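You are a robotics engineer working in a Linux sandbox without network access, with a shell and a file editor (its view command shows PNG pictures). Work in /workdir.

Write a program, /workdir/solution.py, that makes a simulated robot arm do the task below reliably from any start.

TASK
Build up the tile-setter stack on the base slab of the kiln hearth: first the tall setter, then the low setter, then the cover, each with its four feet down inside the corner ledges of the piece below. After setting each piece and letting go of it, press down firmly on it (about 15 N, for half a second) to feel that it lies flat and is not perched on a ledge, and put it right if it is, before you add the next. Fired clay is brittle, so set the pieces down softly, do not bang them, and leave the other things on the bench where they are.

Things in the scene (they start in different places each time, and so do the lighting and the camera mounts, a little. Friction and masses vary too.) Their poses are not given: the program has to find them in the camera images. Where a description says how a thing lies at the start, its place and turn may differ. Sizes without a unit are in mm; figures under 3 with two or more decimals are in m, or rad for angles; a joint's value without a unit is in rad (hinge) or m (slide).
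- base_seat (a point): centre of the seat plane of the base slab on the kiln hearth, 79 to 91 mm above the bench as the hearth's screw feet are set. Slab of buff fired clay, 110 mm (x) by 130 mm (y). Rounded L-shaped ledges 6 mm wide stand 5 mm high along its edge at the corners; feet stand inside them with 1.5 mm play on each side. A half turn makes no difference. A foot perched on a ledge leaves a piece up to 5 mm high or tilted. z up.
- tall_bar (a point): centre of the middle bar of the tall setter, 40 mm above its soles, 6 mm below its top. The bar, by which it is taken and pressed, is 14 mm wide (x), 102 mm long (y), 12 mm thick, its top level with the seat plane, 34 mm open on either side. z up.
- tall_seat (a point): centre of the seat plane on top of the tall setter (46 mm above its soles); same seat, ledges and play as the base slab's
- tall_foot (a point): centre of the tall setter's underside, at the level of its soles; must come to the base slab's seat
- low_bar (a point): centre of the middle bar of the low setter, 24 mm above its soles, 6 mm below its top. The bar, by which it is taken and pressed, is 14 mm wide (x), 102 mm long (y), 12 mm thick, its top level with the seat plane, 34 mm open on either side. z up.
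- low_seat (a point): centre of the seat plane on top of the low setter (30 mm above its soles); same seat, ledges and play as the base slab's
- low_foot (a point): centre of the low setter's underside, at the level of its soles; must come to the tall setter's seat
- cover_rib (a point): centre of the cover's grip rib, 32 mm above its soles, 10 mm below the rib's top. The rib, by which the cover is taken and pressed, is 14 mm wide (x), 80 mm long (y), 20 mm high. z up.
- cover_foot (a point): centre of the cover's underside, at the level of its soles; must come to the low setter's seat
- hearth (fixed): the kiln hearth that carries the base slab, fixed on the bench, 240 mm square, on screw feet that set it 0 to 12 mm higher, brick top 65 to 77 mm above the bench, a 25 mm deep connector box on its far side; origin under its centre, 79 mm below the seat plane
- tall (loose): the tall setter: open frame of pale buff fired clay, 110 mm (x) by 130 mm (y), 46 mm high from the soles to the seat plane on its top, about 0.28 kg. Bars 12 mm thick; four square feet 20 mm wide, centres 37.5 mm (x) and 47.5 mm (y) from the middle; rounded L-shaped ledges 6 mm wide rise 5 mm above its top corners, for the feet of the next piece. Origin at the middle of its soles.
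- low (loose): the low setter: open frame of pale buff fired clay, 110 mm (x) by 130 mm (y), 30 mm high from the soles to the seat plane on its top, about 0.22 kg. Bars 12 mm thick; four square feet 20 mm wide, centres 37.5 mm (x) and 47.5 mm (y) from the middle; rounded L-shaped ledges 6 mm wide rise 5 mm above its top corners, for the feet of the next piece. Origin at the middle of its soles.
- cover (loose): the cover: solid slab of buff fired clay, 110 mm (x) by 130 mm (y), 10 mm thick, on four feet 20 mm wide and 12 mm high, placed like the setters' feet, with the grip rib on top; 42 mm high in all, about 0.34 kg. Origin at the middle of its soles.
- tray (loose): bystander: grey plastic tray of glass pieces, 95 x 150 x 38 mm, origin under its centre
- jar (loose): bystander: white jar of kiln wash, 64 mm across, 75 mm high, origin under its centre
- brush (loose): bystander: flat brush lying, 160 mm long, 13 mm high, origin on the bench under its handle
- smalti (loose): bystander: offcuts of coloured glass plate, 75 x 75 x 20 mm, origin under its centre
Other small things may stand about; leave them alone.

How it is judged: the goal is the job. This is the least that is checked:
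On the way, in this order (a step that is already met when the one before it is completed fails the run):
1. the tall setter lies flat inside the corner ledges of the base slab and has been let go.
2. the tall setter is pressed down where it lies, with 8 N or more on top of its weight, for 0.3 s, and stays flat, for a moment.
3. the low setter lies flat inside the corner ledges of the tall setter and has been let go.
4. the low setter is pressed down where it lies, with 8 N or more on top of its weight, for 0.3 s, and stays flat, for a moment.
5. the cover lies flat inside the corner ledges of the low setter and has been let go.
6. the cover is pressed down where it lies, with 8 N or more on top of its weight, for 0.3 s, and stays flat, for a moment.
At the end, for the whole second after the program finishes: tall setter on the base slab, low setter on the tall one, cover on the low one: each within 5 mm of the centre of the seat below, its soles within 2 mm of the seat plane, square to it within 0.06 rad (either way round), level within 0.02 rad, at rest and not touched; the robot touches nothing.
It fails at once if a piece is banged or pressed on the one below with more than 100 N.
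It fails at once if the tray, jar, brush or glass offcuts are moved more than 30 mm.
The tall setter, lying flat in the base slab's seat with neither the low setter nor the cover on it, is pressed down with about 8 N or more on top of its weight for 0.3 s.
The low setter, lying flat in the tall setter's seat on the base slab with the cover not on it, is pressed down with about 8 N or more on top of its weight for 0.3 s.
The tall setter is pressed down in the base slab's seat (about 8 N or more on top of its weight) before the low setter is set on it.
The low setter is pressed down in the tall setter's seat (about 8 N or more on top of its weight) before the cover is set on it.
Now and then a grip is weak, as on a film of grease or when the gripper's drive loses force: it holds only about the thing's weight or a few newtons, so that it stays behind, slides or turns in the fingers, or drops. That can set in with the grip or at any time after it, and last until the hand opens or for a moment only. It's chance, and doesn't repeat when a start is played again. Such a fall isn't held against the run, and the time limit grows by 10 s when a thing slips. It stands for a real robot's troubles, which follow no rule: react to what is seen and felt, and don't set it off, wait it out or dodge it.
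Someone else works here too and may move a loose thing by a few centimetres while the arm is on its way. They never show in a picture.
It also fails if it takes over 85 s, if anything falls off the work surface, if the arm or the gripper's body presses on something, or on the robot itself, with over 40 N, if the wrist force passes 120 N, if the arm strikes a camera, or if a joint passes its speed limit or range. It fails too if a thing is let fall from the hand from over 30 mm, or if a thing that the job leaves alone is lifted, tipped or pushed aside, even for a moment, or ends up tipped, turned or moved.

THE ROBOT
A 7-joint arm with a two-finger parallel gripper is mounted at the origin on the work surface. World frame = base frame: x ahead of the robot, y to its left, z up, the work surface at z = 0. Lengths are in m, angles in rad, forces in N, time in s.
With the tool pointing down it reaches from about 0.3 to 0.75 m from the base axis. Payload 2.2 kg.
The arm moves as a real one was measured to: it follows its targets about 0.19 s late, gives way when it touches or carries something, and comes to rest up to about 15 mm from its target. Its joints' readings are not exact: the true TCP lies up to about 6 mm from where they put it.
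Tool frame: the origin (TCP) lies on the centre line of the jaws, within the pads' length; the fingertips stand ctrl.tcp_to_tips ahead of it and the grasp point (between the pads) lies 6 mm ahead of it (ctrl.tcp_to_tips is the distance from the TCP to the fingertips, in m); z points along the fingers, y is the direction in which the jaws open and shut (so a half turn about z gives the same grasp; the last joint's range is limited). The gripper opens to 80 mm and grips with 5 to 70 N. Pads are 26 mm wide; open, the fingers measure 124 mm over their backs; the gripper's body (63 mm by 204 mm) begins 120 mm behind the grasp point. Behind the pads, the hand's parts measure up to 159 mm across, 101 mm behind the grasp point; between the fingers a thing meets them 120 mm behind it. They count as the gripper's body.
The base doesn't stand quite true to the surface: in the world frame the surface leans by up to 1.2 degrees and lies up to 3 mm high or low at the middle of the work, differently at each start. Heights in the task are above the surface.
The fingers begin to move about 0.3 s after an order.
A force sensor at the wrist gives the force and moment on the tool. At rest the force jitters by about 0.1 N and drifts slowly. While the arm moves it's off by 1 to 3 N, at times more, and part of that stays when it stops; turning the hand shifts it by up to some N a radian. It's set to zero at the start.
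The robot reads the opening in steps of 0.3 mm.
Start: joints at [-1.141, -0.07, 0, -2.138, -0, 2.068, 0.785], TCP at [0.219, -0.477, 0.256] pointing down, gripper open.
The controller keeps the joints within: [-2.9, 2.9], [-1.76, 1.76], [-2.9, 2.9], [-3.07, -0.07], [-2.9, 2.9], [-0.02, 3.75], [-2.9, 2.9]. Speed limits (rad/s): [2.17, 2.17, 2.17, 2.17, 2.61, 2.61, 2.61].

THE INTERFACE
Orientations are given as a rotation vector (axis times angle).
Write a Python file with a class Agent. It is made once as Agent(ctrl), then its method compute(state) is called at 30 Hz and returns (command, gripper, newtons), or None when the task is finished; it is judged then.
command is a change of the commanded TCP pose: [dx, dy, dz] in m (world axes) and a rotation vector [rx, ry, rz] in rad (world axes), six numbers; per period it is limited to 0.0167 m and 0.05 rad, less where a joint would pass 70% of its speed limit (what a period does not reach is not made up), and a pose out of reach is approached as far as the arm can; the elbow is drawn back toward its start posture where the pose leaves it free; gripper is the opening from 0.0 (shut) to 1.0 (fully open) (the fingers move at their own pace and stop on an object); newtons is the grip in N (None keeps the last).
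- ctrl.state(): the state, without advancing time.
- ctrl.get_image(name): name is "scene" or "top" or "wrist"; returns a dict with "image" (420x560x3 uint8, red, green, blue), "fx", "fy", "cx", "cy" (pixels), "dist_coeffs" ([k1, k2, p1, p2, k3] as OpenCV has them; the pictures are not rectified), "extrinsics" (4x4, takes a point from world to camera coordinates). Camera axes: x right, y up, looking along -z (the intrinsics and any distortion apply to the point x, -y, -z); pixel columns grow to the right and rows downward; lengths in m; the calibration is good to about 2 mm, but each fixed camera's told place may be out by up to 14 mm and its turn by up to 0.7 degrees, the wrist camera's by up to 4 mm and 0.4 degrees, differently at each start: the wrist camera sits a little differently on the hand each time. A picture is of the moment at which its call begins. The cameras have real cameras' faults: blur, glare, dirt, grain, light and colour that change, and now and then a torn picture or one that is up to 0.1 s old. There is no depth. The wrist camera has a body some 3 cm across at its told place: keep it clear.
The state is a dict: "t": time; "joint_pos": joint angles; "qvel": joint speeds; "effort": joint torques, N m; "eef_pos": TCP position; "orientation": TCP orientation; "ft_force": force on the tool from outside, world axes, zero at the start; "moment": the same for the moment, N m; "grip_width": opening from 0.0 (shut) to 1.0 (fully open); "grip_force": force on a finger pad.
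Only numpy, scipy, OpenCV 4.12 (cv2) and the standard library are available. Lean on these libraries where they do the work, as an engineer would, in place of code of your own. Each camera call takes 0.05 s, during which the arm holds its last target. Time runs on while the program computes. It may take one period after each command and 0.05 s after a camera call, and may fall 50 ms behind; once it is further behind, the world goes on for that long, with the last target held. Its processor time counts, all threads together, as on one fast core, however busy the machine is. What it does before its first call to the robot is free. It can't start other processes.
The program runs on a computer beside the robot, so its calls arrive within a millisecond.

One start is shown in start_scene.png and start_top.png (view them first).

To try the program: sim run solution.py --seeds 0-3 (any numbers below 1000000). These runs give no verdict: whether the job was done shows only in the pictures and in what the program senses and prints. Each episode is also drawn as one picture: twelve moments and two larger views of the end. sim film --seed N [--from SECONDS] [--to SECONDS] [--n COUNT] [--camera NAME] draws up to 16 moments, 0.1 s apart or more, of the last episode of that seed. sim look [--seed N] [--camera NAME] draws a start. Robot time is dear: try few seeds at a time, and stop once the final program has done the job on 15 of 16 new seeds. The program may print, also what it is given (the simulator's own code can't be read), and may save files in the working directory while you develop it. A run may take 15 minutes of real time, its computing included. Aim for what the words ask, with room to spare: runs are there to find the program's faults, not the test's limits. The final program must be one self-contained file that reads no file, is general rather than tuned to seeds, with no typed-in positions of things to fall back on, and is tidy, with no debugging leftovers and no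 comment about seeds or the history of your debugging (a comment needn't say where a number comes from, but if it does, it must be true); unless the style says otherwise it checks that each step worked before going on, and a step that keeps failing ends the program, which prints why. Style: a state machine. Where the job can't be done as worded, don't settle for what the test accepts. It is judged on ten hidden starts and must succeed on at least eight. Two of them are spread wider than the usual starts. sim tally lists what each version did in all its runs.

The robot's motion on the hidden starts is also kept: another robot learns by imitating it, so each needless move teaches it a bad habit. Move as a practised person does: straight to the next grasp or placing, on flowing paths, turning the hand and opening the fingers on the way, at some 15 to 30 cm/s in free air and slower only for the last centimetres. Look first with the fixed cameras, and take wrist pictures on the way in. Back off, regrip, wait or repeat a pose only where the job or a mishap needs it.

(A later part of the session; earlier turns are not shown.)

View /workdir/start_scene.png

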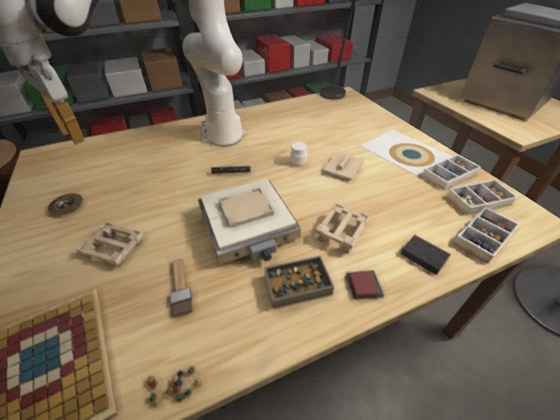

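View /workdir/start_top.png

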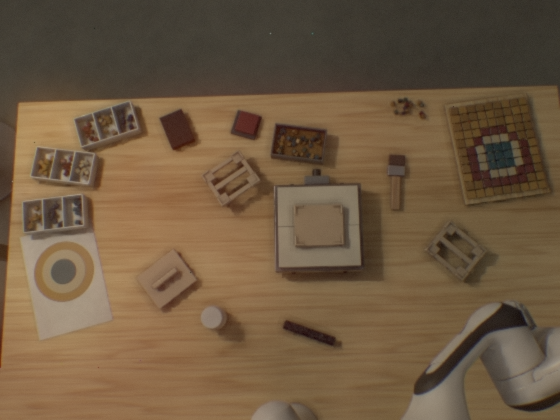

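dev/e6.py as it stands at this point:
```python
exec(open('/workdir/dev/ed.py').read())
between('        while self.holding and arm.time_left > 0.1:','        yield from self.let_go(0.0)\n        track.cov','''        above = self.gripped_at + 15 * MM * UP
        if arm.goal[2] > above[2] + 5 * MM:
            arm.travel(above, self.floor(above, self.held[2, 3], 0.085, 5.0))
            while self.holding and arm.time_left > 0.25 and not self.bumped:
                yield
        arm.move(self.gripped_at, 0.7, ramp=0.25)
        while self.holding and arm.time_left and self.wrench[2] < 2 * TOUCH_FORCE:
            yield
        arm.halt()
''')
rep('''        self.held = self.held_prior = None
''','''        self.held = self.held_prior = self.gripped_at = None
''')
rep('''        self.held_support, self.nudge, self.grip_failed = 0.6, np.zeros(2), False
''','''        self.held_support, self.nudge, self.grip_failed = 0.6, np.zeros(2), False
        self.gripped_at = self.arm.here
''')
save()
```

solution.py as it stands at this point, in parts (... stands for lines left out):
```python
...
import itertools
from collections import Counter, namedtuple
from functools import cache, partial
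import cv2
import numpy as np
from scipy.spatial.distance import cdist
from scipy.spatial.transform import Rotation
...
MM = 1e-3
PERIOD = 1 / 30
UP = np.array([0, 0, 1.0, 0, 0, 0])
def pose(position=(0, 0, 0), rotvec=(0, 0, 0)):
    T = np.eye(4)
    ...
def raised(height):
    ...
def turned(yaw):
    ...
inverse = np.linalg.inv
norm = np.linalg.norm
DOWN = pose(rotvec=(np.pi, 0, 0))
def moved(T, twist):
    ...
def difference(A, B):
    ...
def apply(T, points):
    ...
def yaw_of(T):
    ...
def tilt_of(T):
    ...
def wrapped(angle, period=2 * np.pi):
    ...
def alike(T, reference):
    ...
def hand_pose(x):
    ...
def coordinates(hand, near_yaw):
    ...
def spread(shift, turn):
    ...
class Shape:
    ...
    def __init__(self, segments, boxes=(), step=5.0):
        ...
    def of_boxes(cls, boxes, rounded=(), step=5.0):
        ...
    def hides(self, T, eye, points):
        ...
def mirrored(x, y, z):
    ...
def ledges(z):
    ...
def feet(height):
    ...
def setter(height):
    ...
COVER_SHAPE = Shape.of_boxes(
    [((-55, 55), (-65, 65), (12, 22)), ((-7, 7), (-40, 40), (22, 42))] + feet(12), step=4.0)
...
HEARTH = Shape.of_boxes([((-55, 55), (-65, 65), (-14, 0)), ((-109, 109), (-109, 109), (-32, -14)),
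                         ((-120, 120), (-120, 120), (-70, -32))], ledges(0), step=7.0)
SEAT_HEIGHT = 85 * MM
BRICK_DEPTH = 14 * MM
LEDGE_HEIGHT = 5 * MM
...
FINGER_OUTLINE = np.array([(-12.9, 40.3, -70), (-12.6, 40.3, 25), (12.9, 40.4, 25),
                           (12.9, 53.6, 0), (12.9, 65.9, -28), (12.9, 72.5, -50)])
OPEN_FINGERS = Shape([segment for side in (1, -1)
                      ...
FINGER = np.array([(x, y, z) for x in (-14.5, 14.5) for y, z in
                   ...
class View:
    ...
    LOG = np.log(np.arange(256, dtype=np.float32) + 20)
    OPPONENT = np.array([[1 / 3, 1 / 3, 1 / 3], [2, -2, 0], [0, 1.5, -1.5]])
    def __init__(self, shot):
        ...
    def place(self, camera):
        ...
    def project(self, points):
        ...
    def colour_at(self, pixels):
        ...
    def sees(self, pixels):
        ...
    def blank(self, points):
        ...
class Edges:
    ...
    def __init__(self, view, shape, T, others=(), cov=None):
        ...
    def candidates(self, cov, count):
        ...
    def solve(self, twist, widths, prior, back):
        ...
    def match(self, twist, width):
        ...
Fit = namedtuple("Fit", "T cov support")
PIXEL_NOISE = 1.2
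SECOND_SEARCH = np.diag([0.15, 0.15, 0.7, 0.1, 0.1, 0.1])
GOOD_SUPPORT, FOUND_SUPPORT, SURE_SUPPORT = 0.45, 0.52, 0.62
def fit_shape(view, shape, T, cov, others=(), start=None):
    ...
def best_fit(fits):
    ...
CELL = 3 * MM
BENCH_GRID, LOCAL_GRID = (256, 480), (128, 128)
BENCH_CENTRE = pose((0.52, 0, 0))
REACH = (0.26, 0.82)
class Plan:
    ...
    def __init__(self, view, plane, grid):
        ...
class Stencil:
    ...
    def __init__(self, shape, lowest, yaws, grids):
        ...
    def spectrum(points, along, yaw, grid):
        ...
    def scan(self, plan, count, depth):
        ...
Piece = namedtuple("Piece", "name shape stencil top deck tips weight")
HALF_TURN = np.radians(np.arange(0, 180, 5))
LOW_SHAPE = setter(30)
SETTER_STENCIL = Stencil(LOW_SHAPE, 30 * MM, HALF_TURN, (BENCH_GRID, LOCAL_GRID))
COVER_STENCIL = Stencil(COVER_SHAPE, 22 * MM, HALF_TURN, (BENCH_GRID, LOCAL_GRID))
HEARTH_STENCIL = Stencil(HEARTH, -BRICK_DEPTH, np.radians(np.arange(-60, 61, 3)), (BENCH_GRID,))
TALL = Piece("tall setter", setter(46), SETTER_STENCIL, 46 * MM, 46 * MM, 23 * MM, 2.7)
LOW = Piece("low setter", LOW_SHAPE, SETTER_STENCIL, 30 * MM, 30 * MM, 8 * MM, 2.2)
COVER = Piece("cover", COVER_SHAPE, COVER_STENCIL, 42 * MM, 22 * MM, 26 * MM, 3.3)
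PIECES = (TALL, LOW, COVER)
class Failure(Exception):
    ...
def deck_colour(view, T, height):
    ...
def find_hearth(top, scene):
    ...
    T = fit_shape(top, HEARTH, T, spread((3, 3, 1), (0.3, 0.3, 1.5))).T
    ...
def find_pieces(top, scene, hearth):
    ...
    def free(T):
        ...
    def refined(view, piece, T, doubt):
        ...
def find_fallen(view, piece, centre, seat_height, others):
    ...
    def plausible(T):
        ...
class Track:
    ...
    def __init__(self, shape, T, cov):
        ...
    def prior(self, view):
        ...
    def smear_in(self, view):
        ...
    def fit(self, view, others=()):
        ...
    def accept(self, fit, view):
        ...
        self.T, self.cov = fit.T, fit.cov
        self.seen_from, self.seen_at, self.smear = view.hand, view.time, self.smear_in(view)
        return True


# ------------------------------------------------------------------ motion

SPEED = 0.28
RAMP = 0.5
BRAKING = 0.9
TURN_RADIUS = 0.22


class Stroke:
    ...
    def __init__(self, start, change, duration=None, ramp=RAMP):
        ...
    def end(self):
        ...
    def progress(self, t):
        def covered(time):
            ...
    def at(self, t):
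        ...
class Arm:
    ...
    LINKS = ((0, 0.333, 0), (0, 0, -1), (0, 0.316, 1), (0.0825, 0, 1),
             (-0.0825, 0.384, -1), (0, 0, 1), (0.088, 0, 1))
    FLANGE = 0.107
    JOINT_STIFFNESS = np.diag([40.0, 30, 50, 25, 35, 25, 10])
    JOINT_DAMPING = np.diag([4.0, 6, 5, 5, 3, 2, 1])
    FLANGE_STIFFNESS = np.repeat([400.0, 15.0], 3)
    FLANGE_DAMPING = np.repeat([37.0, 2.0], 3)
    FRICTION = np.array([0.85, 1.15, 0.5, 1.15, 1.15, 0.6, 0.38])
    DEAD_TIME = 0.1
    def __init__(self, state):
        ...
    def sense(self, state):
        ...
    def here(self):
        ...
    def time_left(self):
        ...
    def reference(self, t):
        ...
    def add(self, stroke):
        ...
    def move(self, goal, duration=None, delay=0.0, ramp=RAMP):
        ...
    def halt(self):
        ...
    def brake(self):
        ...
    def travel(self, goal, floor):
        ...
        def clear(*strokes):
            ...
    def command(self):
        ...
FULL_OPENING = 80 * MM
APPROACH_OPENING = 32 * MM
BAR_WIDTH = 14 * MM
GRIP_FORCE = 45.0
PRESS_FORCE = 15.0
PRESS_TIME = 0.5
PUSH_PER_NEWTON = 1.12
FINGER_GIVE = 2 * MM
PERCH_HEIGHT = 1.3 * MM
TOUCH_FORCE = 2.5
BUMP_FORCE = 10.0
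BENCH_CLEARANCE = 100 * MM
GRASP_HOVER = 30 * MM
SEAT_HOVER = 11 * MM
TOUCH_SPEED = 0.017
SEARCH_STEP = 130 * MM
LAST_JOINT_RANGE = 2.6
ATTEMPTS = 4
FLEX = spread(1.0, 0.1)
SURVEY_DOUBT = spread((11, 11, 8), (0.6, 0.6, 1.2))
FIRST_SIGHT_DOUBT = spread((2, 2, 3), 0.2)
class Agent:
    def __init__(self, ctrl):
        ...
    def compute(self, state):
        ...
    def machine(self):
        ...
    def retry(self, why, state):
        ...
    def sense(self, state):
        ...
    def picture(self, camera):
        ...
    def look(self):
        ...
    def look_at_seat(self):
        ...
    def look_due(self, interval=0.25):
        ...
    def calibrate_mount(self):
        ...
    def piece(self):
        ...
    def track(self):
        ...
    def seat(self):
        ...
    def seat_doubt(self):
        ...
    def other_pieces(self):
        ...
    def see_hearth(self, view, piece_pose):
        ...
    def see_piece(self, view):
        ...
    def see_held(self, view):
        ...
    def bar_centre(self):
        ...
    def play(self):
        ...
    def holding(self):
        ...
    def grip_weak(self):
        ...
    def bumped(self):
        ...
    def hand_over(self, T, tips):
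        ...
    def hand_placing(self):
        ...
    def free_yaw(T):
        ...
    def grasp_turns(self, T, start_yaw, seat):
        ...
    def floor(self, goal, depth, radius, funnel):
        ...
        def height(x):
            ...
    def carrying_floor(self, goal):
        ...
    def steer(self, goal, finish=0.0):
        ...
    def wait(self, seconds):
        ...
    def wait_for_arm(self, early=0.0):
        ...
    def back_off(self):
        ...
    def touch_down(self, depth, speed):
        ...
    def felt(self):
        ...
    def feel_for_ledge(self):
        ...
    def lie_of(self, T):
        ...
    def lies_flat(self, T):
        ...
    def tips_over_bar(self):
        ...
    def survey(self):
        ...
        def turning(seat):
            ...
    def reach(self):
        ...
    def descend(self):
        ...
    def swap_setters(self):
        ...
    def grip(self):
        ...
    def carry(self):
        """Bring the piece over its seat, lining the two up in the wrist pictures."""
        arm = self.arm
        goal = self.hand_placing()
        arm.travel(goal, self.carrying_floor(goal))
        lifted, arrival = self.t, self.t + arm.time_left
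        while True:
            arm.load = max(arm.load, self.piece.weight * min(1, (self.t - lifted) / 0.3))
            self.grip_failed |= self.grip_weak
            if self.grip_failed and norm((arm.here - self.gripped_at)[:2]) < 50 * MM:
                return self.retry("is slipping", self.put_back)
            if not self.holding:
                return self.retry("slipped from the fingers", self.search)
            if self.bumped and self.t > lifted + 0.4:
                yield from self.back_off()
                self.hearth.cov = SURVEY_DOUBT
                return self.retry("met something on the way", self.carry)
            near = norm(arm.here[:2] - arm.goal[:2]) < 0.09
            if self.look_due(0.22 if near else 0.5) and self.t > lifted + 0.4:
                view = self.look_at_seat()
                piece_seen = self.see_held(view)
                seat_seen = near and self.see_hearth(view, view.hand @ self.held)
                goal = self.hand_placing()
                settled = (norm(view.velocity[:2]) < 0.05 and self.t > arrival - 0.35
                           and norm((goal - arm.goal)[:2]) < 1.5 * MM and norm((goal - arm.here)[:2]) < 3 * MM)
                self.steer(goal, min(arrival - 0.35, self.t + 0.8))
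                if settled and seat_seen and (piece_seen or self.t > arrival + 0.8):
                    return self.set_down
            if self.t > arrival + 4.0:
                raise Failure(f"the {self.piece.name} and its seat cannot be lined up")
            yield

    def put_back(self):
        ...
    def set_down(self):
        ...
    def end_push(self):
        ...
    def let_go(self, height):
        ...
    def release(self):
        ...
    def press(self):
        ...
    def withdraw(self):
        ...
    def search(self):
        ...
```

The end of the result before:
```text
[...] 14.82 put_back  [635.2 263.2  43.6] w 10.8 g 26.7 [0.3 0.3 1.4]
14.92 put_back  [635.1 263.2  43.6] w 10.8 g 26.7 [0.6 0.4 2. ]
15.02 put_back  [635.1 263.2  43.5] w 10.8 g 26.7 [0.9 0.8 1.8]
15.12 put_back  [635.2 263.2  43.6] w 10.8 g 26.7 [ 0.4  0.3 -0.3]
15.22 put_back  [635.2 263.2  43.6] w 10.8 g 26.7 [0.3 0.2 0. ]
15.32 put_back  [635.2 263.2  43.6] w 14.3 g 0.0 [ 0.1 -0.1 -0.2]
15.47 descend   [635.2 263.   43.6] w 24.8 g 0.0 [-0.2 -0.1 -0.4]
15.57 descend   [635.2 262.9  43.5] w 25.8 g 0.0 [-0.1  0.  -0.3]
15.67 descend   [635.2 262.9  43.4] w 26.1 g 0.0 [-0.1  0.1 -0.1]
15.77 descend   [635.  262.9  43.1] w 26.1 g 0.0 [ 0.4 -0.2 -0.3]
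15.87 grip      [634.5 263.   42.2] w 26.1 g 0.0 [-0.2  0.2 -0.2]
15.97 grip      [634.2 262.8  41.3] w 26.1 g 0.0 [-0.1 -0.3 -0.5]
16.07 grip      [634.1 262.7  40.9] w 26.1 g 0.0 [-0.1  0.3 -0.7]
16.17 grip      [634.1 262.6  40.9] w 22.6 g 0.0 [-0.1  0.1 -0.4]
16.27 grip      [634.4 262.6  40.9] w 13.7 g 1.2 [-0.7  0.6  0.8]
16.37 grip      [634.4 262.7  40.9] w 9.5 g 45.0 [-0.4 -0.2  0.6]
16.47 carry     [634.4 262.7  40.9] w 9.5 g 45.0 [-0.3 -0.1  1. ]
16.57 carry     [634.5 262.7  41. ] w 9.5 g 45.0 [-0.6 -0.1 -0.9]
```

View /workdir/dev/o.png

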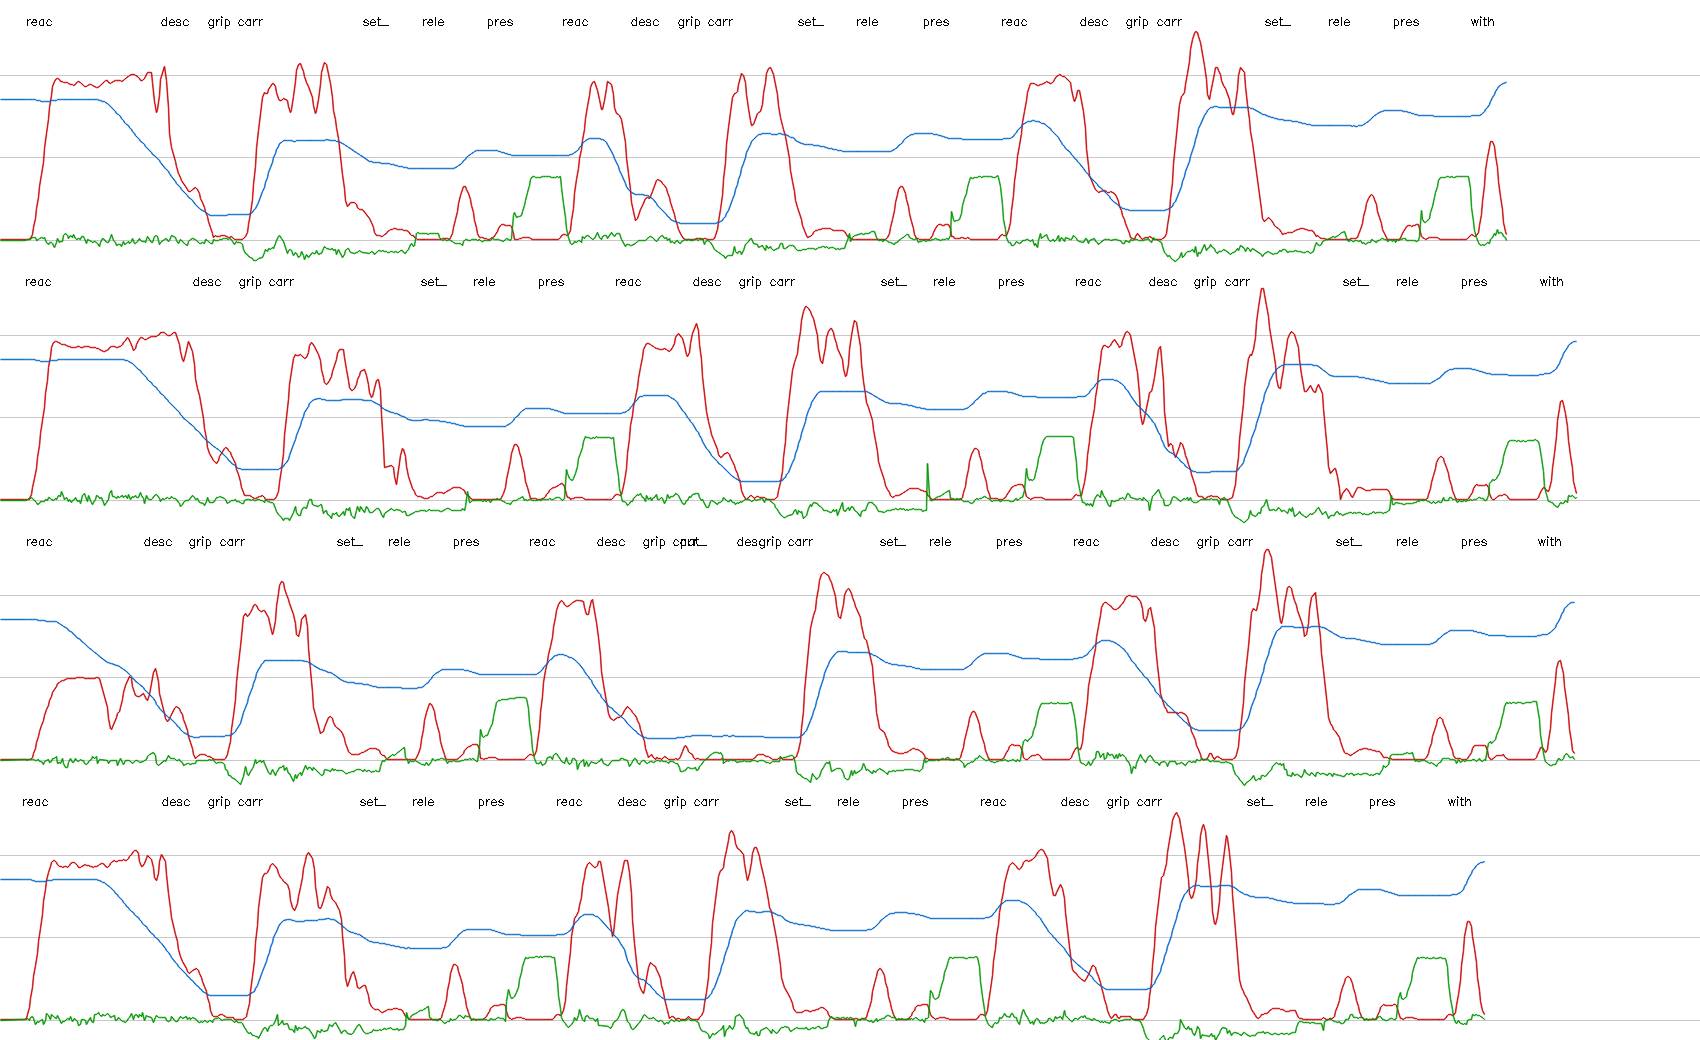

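```bash
cd /workdir && python3 - <<'EOF'
exec(open('/workdir/dev/ed.py').read())
rep('SPEED = 0.28','SPEED = 0.25')
rep("self.look_due(0.22 if near else 0.5)","self.look_due(0.22 if near or self.grip_failed else 0.9)")
save()
EOF
python3 -m pyflakes solution.py 2>&1 | head; awk 'length>112{print FILENAME": "FNR": "length}' solution.py
python3 - <<'EOF'
import re,ast
s=open('/workdir/solution.py').read();t=ast.parse(s)
names={n.name for n in ast.walk(t) if isinstance(n,(ast.FunctionDef,ast.ClassDef))}|{n.id for n in ast.walk(t) if isinstance(n,ast.Name) and isinstance(n.ctx,ast.Store)}|{n.attr for n in ast.walk(t) if isinstance(n,ast.Attribute) and isinstance(n.ctx,ast.Store)}
print([n for n in names if len(re.findall(r'\b%s\b'%n,s))<2])
EOF
sed -n '/^FULL_OPENING/,$p' solution.py
```

```text
['compute', 'Agent']
FULL_OPENING = 80 * MM
APPROACH_OPENING = 32 * MM
BAR_WIDTH = 14 * MM
GRIP_FORCE = 45.0
PRESS_FORCE = 15.0
PRESS_TIME = 0.5
PUSH_PER_NEWTON = 1.12
FINGER_GIVE = 2 * MM
PERCH_HEIGHT = 1.3 * MM
TOUCH_FORCE = 2.5
BUMP_FORCE = 10.0
BENCH_CLEARANCE = 100 * MM
GRASP_HOVER = 30 * MM
SEAT_HOVER = 11 * MM
TOUCH_SPEED = 0.017
SEARCH_STEP = 130 * MM
LAST_JOINT_RANGE = 2.6
ATTEMPTS = 4
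FLEX = spread(1.0, 0.1)
SURVEY_DOUBT = spread((11, 11, 8), (0.6, 0.6, 1.2))
FIRST_SIGHT_DOUBT = spread((2, 2, 3), 0.2)


class Agent:
    def __init__(self, ctrl):
        self.ctrl, self.tip_length = ctrl, ctrl.tcp_to_tips
        self.state = ctrl.state()
        self.arm = Arm(self.state)
        self.opening = FULL_OPENING
        self.mount_fix = np.eye(4)
        self.looked_at = -np.inf
        self.hearth, self.hearth_anchor, self.tracks = None, None, []
        self.lowest_bench = (LOW.top - TALL.top) / 2
        self.stack, self.felt_seat = [], None
        self.held = self.held_prior = self.gripped_at = None
        self.held_support, self.nudge, self.grip_failed = 0.0, np.zeros(2), False
        self.untouched = np.zeros(6)
        self.failures = Counter()
        self.steps = self.machine()

    def compute(self, state):
        self.sense(state)
        try:
            next(self.steps)
        except StopIteration:
            return None
        return self.arm.command(), self.opening / FULL_OPENING, GRIP_FORCE

    def machine(self):
        """Each state yields once per control period and returns the next state."""
        state = self.survey
        try:
            while state:
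                state = yield from state()
        except Failure as failure:
            print(f"Stopped at {self.t:.1f} s: {failure}.")
            yield from self.back_off()

    def retry(self, why, state):
        self.failures[self.piece.name, why] += 1
        if self.failures[self.piece.name, why] >= ATTEMPTS:
            raise Failure(f"the {self.piece.name} {why}, {ATTEMPTS} times")
        print(f"{self.t:.1f} s: the {self.piece.name} {why}; trying again.")
        return state

    # -------------------------------------------------------------- sensing

    def sense(self, state):
        self.state, self.t = state, state["t"]
        self.wrench = np.r_[state["ft_force"], state["moment"]]
        self.width = state["grip_width"] * FULL_OPENING
        self.arm.sense(state)

    def picture(self, camera):
        view = View(self.ctrl.get_image(camera))
        view.hand, view.velocity, view.time = self.arm.hand, self.arm.velocity, self.t
        self.sense(self.ctrl.state())
        return view

    def look(self):
        """A wrist picture with the mount's error taken out and the fingers blanked."""
        self.looked_at, width = self.t, self.width
        view = self.picture("wrist")
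        view.place(view.hand @ self.mount_fix @ inverse(view.hand) @ view.camera)
        for side in (1, -1):
            view.blank(apply(view.hand, (FINGER + (0, width / 2, 0)) * (1, side, 1)))
        return view

    def look_at_seat(self):
        """A wrist picture without the stack's front face, whose edges mimic those of a piece above."""
        view = self.look()
        top = apply(inverse(self.hearth.T), self.seat[:3, 3])[2] + LEDGE_HEIGHT
        face = list(itertools.product((-55 * MM, 55 * MM), (62 * MM, 68 * MM), (-BRICK_DEPTH, top)))
        view.blank(apply(self.hearth.T, np.array(face)))
        return view

    def look_due(self, interval=0.25):
        return self.t - self.looked_at > interval

    def calibrate_mount(self):
        """Find how the wrist camera sits on the hand from where it sees the open fingers."""
        view = self.picture("wrist")
        view.place(inverse(view.hand) @ view.camera)
        fit = fit_shape(view, OPEN_FINGERS, np.eye(4), spread(2.5, 0.2))
        if fit.support > GOOD_SUPPORT:
            self.mount_fix = inverse(fit.T)

    @property
    def piece(self):
        return PIECES[len(self.stack)]

    @property
    def track(self):
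        return self.tracks[len(self.stack)]

    @property
    def seat(self):
        """The pose of the seat on top of what has been stacked so far."""
        if not self.stack:
            return self.hearth.T
        return self.hearth.T @ self.stack[-1] @ raised(PIECES[len(self.stack) - 1].top)

    @property
    def seat_doubt(self):
        """How much higher the seat may be than it is taken to be."""
        return 2.5 * np.sqrt(self.hearth.cov[2, 2])

    @property
    def other_pieces(self):
        """(piece, pose) of the stacked pieces and of those still waiting on the bench."""
        waiting = len(self.stack) + 1
        return ([(piece, self.hearth.T @ T) for piece, T in zip(PIECES, self.stack)]
                + [(piece, track.T) for piece, track in zip(PIECES[waiting:], self.tracks[waiting:])])

    def see_hearth(self, view, piece_pose):
        """Follow the hearth past the pieces that hide parts of it; returns whether it was seen.

        A doubtful fit is weighed against a fresh search from the last trusted pose, the anchor.
        """
        hearth = self.hearth
        others = [(piece.shape, T) for piece, T in self.other_pieces[:len(self.stack)]]
        others.append((self.piece.shape, piece_pose))
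        afresh = partial(fit_shape, view, HEARTH, self.hearth_anchor, SURVEY_DOUBT, others)
        if hearth.seen_from is None:
            fit = afresh()
            if norm(view.hand[:2, 3] - hearth.T[:2, 3]) < 45 * MM:
                return hearth.accept(fit._replace(cov=fit.cov + FIRST_SIGHT_DOUBT), view)
            # A glimpse from the side shows too few edges for more than steering by.
            if fit.support > SURE_SUPPORT:
                hearth.T = pose((*(fit.T - hearth.T)[:2, 3], 0)) @ hearth.T
            return False
        fit = hearth.fit(view, others)
        if fit.support < (SURE_SUPPORT if self.stack else 0.74):
            rival = afresh()
            if rival.support > fit.support + (0.1 if self.stack else 0.04):
                fit = rival
        return hearth.accept(fit, view)

    def see_piece(self, view):
        """Follow the loose piece, which someone may have moved; returns whether it was seen."""
        piece, track = self.piece, self.track
        fit = track.fit(view)
        plan = Plan(view, track.T @ raised(piece.deck), LOCAL_GRID)
        found = alike(piece.stencil.scan(plan, 1, piece.deck)[0][1], track.T)
        apart = difference(found, fit.T)
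        news = fit.support < GOOD_SUPPORT or norm(apart[:2]) > 5 * MM or abs(apart[5]) > 0.09
        if news and all(norm(found[:2, 3] - T[:2, 3]) > 0.07 for _, T in self.other_pieces):
            rival = fit_shape(view, piece.shape, found, spread((3, 3, 6), (0.7, 0.7, 2.5)))
            if rival.support > fit.support + 0.03:
                fit = rival
        return track.accept(fit, view)

    def see_held(self, view):
        """Follow the piece's pose in the hand; returns whether it was seen there.

        The pose it had when gripped is kept, a little refined, unless it has clearly slid or swung.
        """
        camera, shape = view.camera, self.piece.shape
        view.place(inverse(view.hand) @ camera)
        steady = fit_shape(view, shape, *self.held_prior, start=self.held)
        slid = steady
        if self.grip_failed or steady.support < 0.85 * self.held_support:
            bar = pose(apply(self.held, self.bar_centre))
            swung = [bar @ pose(rotvec=(0, swing, 0)) @ inverse(bar) @ self.held
                     for swing in np.radians([-28, -14, 0, 14, 28])]
            slid = best_fit([fit_shape(view, shape, T, self.play()) for T in swung])
        view.place(camera)
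        if slid.support > max(GOOD_SUPPORT, steady.support + (0.03 if self.grip_failed else 0.12)):
            self.held, self.held_support = slid.T, slid.support
            self.held_prior = slid.T, spread((2, 1.2, 2), (0.5, 2, 0.5))
            return True
        if steady.support < GOOD_SUPPORT:
            return False
        self.held = moved(self.held, 0.5 * difference(steady.T, self.held))
        self.held_support = max(self.held_support, steady.support)
        return True

    @property
    def bar_centre(self):
        return np.array([0, 0, self.piece.top - 6 * MM])

    def play(self):
        """Covariance of the held piece's pose if it has slid, and swung about its bar."""
        lever = np.eye(6)
        lever[:3, 3:] = np.cross(np.eye(3), -self.held[:3, :3] @ self.bar_centre).T
        return lever @ spread((3, 1.5, 4.5), (0.5, 4.5, 0.5)) @ lever.T

    @property
    def holding(self):
        return self.width > BAR_WIDTH / 2

    @property
    def grip_weak(self):
        return self.state["grip_force"] < 0.7 * GRIP_FORCE

    @property
    def bumped(self):
        return norm(self.wrench[:3] + (0, 0, self.arm.load)) > BUMP_FORCE

    # -------------------------------------------------------------- planning

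    def hand_over(self, T, tips):
        """Hand coordinates with the jaws across the bar of a piece at T, the tips at a height."""
        hand = T @ raised(tips + self.tip_length) @ turned(np.pi / 2) @ DOWN
        return coordinates(hand, self.free_yaw(hand))

    def hand_placing(self):
        """Hand coordinates that hold the piece square to its seat, just above the ledges."""
        hand = self.seat @ pose((*self.nudge, SEAT_HOVER + self.seat_doubt)) @ inverse(self.held)
        return coordinates(hand, self.free_yaw(hand))

    @staticmethod
    def free_yaw(T):
        """The hand's yaw at T's place with the last joint in the middle of its range."""
        return np.arctan2(T[1, 3], T[0, 3]) + np.pi / 4

    def grasp_turns(self, T, start_yaw, seat):
        """(turning needed, pose) for both ways round of taking a piece at T to the seat."""
        place_yaw = self.hand_over(seat, 0)[5]
        options = []
        for way in (T, T @ turned(np.pi)):
            yaw = self.hand_over(way, 0)[5]
            beyond = max(0, abs(yaw - self.free_yaw(T)) - LAST_JOINT_RANGE,
                         abs(place_yaw - self.free_yaw(seat)) - LAST_JOINT_RANGE)
            options.append((abs(yaw - start_yaw) + abs(place_yaw - yaw) + 100 * beyond, way))
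        return min(options, key=lambda option: option[0])

    def floor(self, goal, depth, radius, funnel):
        """The least TCP height along a path to the goal, as a function of the coordinates.

        What hangs lowest is `depth` below the TCP and has a `radius`. It passes above the
        things on the bench and the stack, but for a funnel of that slope at either end.
        """
        start, seat = self.arm.goal, self.seat[:3, 3] + (0, 0, self.seat_doubt)

        def height(x):
            gap = norm(x[:, :2] - seat[:2], axis=1) - (0.085 + radius)
            over_stack = seat[2] + LEDGE_HEIGHT + 15 * MM - 2 * np.maximum(gap - 0.02, 0)
            level = np.maximum(over_stack, BENCH_CLEARANCE) + depth
            level += radius * norm(x[:, 3:5] - goal[3:5], axis=1)
            for end in (start, goal):
                away = norm(x[:, :2] - end[:2], axis=1) + 0.3 * radius * np.abs(x[:, 5] - end[5])
                level = np.minimum(level, end[2] + funnel * np.maximum(away - MM, 0))
            return level
        return height

    def carrying_floor(self, goal):
        return self.floor(goal, self.held[2, 3], 0.085, 8.0)

    def steer(self, goal, finish=0.0):
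        """Blend a correction of the goal into the motion, spread over the time until `finish`."""
        size = norm((goal - self.arm.goal) * (1, 1, 1, 0.1, 0.1, 0.1))
        self.arm.move(goal, max(0.35, finish - self.t, min(np.sqrt(size / 0.05), 1.2)))

    def wait(self, seconds):
        end = self.t + seconds
        while self.t < end:
            yield

    def wait_for_arm(self, early=0.0):
        while self.arm.time_left > early:
            yield

    def back_off(self):
        """Stop and lift clear of whatever has been met."""
        self.arm.halt()
        self.arm.push = None
        self.arm.move(self.arm.goal + 35 * MM * UP)
        yield from self.wait_for_arm()

    def touch_down(self, depth, speed):
        """Sink along the seat's normal until something is felt; returns whether it was."""
        self.arm.move(self.arm.goal - depth * np.r_[self.seat[:3, 2], 0, 0, 0],
                      depth / speed + 0.25, ramp=0.25)
        history = []
        while self.arm.time_left:
            history.append(self.wrench)
            self.untouched = np.median(history[-15:], axis=0)
            yield
            if self.felt[2] > TOUCH_FORCE:
                return True
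        return False

    @property
    def felt(self):
        """Force and moment that have come on since the hand was last in free air."""
        return self.wrench - self.untouched

    def feel_for_ledge(self):
        """Lean on the perched piece; returns where it is borne, seen from the middle of its soles."""
        self.arm.push = 3.0
        yield from self.wait(0.3)
        samples = []
        for _ in range(8):
            yield
            samples.append(self.felt)
        force, moment = np.split(np.mean(samples, axis=0), 2)
        moment -= np.cross(self.track.T[:3, 3] - self.arm.flange, force)
        return (np.array([-moment[1], moment[0], 0]) / max(force[2], 1.0) @ self.seat[:3, :3])[:2]

    def lie_of(self, T):
        """How a piece at T lies on the seat: its offset sideways, height, tilt and turn."""
        relative = inverse(self.seat) @ alike(T, self.seat)
        return norm(relative[:2, 3]), relative[2, 3], tilt_of(relative), abs(yaw_of(relative))

    def lies_flat(self, T):
        offset, height, tilt, turn = self.lie_of(T)
        return offset < 3.7 * MM and height < 2 * MM and tilt < 0.035 and turn < 0.05

    @property
    def tips_over_bar(self):
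        """Height of the fingertips above where the bar of the seated piece should be."""
        return apply(inverse(self.seat), self.arm.hand[:3, 3])[2] - self.tip_length - self.piece.top

    # -------------------------------------------------------------- states

    def survey(self):
        """Find the hearth and the pieces with the fixed cameras."""
        self.calibrate_mount()
        for _ in range(ATTEMPTS):
            top, scene = self.picture("top"), self.picture("scene")
            hearth = find_hearth(top, scene)
            places = None if hearth is None else find_pieces(top, scene, hearth)
            yield
            if places:
                break
        else:
            raise Failure("the fixed cameras do not show the hearth and all three pieces")

        def turning(seat):
            yaws = [self.arm.goal[5]] + 2 * [self.hand_over(seat, 0)[5]]
            return sum(self.grasp_turns(T, yaw, seat)[0] for T, yaw in zip(places, yaws))

        self.hearth_anchor = min((hearth, hearth @ turned(np.pi)), key=turning)
        self.hearth = Track(HEARTH, self.hearth_anchor, SURVEY_DOUBT)
        self.tracks = [Track(piece.shape, T, SURVEY_DOUBT) for piece, T in zip(PIECES, places)]
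        return self.reach

    def reach(self):
        """Go to just above the piece, watching it on the way in."""
        arm, piece, track = self.arm, self.piece, self.track
        track.T = self.grasp_turns(track.T, arm.goal[5], self.seat)[1]
        hover = piece.top + GRASP_HOVER
        goal = self.hand_over(track.T, hover)
        arm.travel(goal, self.floor(goal, self.tip_length, 0.05, 1.5))
        self.opening = APPROACH_OPENING

        began, arrival = self.t, self.t + arm.time_left
        while not (self.t > arrival - 0.6 and self.t - track.seen_at < 0.3
                   and norm(arm.reference(self.t + 0.4)[:2] - arm.goal[:2]) < 3 * MM
                   and abs(self.width - self.opening) < 10 * MM):
            if self.t > arrival + 2.0:
                return self.retry("is not where it was", self.search)
            if self.bumped and self.t > began + 0.5:
                yield from self.back_off()
                return self.retry("has something in its way", self.reach)
            near = norm(arm.here[:2] - arm.goal[:2]) < 0.13
            if near and self.look_due() and self.see_piece(self.look()):
                self.steer(self.hand_over(track.T, hover), arrival - 0.35)
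            yield
        return self.descend

    def descend(self):
        """Lower the open fingers around the bar."""
        arm, piece, track = self.arm, self.piece, self.track
        goal = self.hand_over(track.T, piece.tips)
        arm.move(goal, np.clip(norm((goal - arm.goal)[:3]) / 0.045, 0.5, 1.05))
        while arm.time_left > 0.2:
            gap = apply(inverse(track.T), arm.hand[:3, 3])[2] - self.tip_length - piece.top
            if gap > 0 and self.look_due(0.2):
                before = track.T
                seen = self.see_piece(self.look())
                if norm(difference(track.T, before)[:2]) > 12 * MM:
                    arm.brake()
                    return self.retry("was moved", self.reach)
                if seen:
                    self.steer(self.hand_over(track.T, piece.tips))
            if self.bumped:
                yield from self.back_off()
                return self.retry("was met too early", self.reach)
            yield
        bench = -apply(inverse(track.T), BENCH_CENTRE[:3, 3])[2]
        if self.gripped_at is None and bench < self.lowest_bench:
            self.lowest_bench = bench
            return self.swap_setters
        return self.grip

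    def swap_setters(self):
        """What was taken for the tall setter stands too low for it: go for the other one."""
        print(f"{self.t:.1f} s: this is the low setter; going for the other one.")
        taken, other = (track.T for track in self.tracks[:2])
        self.tracks[:2] = (Track(TALL.shape, other, SURVEY_DOUBT),
                           Track(LOW.shape, taken @ raised(TALL.top - LOW.top), SURVEY_DOUBT))
        yield from self.back_off()
        return self.reach

    def grip(self):
        """Close on the bar and check that it is between the pads."""
        self.opening = 0.0
        deadline, widths = self.t + 1.5, []
        while self.t < deadline and self.holding:
            widths.append(self.width)
            if not self.grip_weak and np.ptp(widths[-3:]) < 0.5 * MM:
                break
            yield
        if not self.holding or self.width > BAR_WIDTH + 3 * MM:
            yield from self.let_go(self.piece.top + GRASP_HOVER - self.piece.tips)
            return self.retry("was not gripped by its bar", self.reach)

        # The pads centre and square the bar; its place along them stays as it was seen.
        nominal = inverse(raised(self.piece.tips + self.tip_length) @ turned(np.pi / 2) @ DOWN)
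        offset = difference(inverse(self.arm.hand) @ self.track.T, nominal)
        self.held = moved(nominal, offset * (1, 0, 1, 0, 1, 0))
        self.held_prior = self.held, spread((1.5, 1.2, 1.5), (0.4, 0.6, 0.4))
        self.held_support, self.nudge, self.grip_failed = 0.6, np.zeros(2), False
        self.gripped_at = self.arm.here
        return self.carry

    def carry(self):
        """Bring the piece over its seat, lining the two up in the wrist pictures."""
        arm = self.arm
        goal = self.hand_placing()
        arm.travel(goal, self.carrying_floor(goal))
        lifted, arrival = self.t, self.t + arm.time_left
        while True:
            arm.load = max(arm.load, self.piece.weight * min(1, (self.t - lifted) / 0.3))
            self.grip_failed |= self.grip_weak
            if self.grip_failed and norm((arm.here - self.gripped_at)[:2]) < 50 * MM:
                return self.retry("is slipping", self.put_back)
            if not self.holding:
                return self.retry("slipped from the fingers", self.search)
            if self.bumped and self.t > lifted + 0.4:
                yield from self.back_off()
                self.hearth.cov = SURVEY_DOUBT
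                return self.retry("met something on the way", self.carry)
            near = norm(arm.here[:2] - arm.goal[:2]) < 0.09
            if self.look_due(0.22 if near or self.grip_failed else 0.9) and self.t > lifted + 0.4:
                view = self.look_at_seat()
                piece_seen = self.see_held(view)
                seat_seen = near and self.see_hearth(view, view.hand @ self.held)
                goal = self.hand_placing()
                settled = (norm(view.velocity[:2]) < 0.05 and self.t > arrival - 0.35
                           and norm((goal - arm.goal)[:2]) < 1.5 * MM and norm((goal - arm.here)[:2]) < 3 * MM)
                self.steer(goal, min(arrival - 0.35, self.t + 0.8))
                if settled and seat_seen and (piece_seen or self.t > arrival + 0.8):
                    return self.set_down
            if self.t > arrival + 4.0:
                raise Failure(f"the {self.piece.name} and its seat cannot be lined up")
            yield

    def put_back(self):
        """Set a slipping piece down where it was taken, if it is still held, to grip it afresh."""
        arm, piece, track = self.arm, self.piece, self.track
        arm.brake()
        above = self.gripped_at + 15 * MM * UP
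        if arm.goal[2] > above[2] + 5 * MM:
            arm.travel(above, self.carrying_floor(above))
            while self.holding and arm.time_left > 0.25 and not self.bumped:
                yield
        arm.move(self.gripped_at, 0.7, ramp=0.25)
        while self.holding and arm.time_left and self.wrench[2] < 2 * TOUCH_FORCE:
            yield
        arm.halt()
        yield from self.let_go(0.0)
        track.cov = spread((5, 5, 2), (0.7, 0.7, 2))
        seen = self.see_piece(self.look())
        astray = self.hand_over(track.T, piece.tips) - arm.here
        astride = seen and norm(astray[:2]) < 5 * MM and abs(astray[5]) < 0.15
        return self.descend if astride else self.reach

    def set_down(self):
        """Lower the piece softly until it touches, and check that it went in between the ledges."""
        arm = self.arm
        touched = yield from self.touch_down(SEAT_HOVER + self.seat_doubt + 5 * MM, TOUCH_SPEED)
        if not self.holding:
            return self.retry("slipped from the fingers", self.search)
        self.grip_failed |= self.grip_weak or not touched
        arm.halt()
        arm.load, arm.push = 0.0, 0.5
        yield from self.wait(0.1)
        view = self.look_at_seat()
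        self.see_held(view)
        self.see_hearth(view, view.hand @ self.held)
        self.track.T = view.hand @ self.held
        offset, height, _, _ = self.lie_of(self.track.T)
        if height < 2 * MM and (touched or height > -2 * MM):
            return self.release
        if touched and offset < norm(self.nudge) + 1.2 * MM:
            # It is where it was meant to be, so sight is no guide: move off the ledge by feel.
            borne = yield from self.feel_for_ledge()
            self.nudge -= 1.8 * MM * borne / max(norm(borne), 40 * MM)
        self.end_push()
        return self.retry("did not go into its seat", self.carry)

    def end_push(self):
        self.arm.push = None
        self.arm.goal[2] = self.arm.here[2]

    def let_go(self, height):
        """Open the fingers and, once they are off the bar, draw the hand back along its axis."""
        self.opening = APPROACH_OPENING - 6 * MM
        deadline = self.t + 1.5
        while self.width < BAR_WIDTH + 3 * MM:
            if self.t > deadline:
                raise Failure("the fingers do not open")
            yield
        self.end_push()
        self.arm.load = 0.0
        self.arm.move(self.arm.goal - height * np.r_[self.arm.hand[:3, 2], 0, 0, 0])

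    def release(self):
        """Let go, rise just clear of the bar and shut the fingers above it."""
        arm, piece = self.arm, self.piece
        yield from self.let_go(0.0)
        above = self.hand_over(self.seat, piece.top + 8 * MM)
        arm.move(above, max(0.65, Stroke(0, above - arm.goal).duration))
        while self.tips_over_bar < -4 * MM and arm.time_left:
            yield
        self.opening = 0.0
        while self.width > BAR_WIDTH + 6 * MM or arm.time_left > 0.1:
            yield
        return self.press

    def press(self):
        """Press on the bar, and judge by feel and by sight whether the piece lies flat."""
        arm, piece = self.arm, self.piece
        if not (yield from self.touch_down(16 * MM, 0.025)):
            return self.retry("is not on its seat", self.search)
        arm.halt()
        began, firm, extra, first_touch = self.t, self.t, 0.0, self.tips_over_bar
        while self.t < firm + PRESS_TIME:
            wanted = PRESS_FORCE * min(1.0, 0.25 + (self.t - began) / 0.35)
            if self.t > began + 0.4:
                extra = np.clip(extra + 3.0 * PERIOD * (wanted - self.felt[2]), -8, 8)
            arm.push = wanted * PUSH_PER_NEWTON + extra
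            if self.felt[2] < 0.85 * PRESS_FORCE:
                firm = self.t
            if self.t > began + 3.0 or self.tips_over_bar < -10 * MM:
                yield from self.back_off()
                return self.retry("gives way under the press", self.search)
            yield
        height = min(first_touch, self.tips_over_bar + FINGER_GIVE)
        contact = apply(self.seat, np.array([0, 0, piece.top + height]))
        if self.felt_seat is not None:
            # The bar pressed before is level with this seat, and was felt more exactly than it is seen.
            height = contact[2] - self.felt_seat - piece.top

        view = self.look_at_seat()
        self.hearth.cov = self.hearth.cov + FLEX
        self.see_hearth(view, self.seat)
        self.hearth.cov = self.hearth.cov + FLEX
        seen = fit_shape(view, piece.shape, self.seat, spread(2, 1.5))
        resting = fit_shape(view, piece.shape, self.seat, spread((1.5, 1.5, 0.2), (0.1, 0.1, 1.0)))
        lie = seen.T if seen.support > resting.support + 0.05 else resting.T

        eased, pushing = self.t, arm.push
        while self.t < eased + 0.15:
            arm.push = pushing * (1 - (self.t - eased) / 0.15)
            yield
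        self.end_push()
        if height > PERCH_HEIGHT or not self.lies_flat(lie):
            self.track.T, self.track.cov = seen.T, spread(2, 2)
            return self.retry("does not lie flat", self.reach)
        print(f"{self.t:.1f} s: the {piece.name} is pressed and lies flat.")
        self.felt_seat, self.hearth_anchor = contact[2], self.hearth.T
        self.stack.append(inverse(self.hearth.T) @ resting.T)
        return self.reach if len(self.stack) < len(PIECES) else self.withdraw

    def withdraw(self):
        self.arm.move(self.arm.goal + 60 * MM * UP)
        yield from self.wait_for_arm()

    def search(self):
        """Look for a piece that has fallen or gone, first below the hand and then round about."""
        arm, piece, seat = self.arm, self.piece, self.seat[:3, 3]
        arm.push, arm.load, self.opening = None, 0.0, APPROACH_OPENING
        lost_at = arm.here[:2]
        arm.brake()
        outward = np.copysign(1, lost_at[1] - seat[1])
        for step in ((0, 0), (0, outward), (1, 0), (0, -outward), (-1, 0)):
            centre = lost_at + SEARCH_STEP * np.array(step)
            centre *= np.clip(norm(centre), 0.33, 0.72) / norm(centre)
            from_seat = norm(centre - seat[:2])
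            highest = seat[2] if from_seat < 0.25 else 40 * MM
            height = seat[2] + 0.18 if any(step) else highest + 0.14
            arm.move(np.r_[centre, max(arm.goal[2], height), 0, 0, arm.goal[5]])
            yield from self.wait_for_arm()
            view = self.look()
            fit = find_fallen(view, piece, centre, highest, self.other_pieces)
            self.sense(self.ctrl.state())
            if fit.support > FOUND_SUPPORT and self.track.accept(fit, view):
                seated = from_seat < 0.05 and self.see_hearth(view, fit.T) and self.lies_flat(fit.T)
                return self.release if seated else self.reach
        raise Failure(f"the {piece.name} cannot be found, or does not lie the right way up")
```

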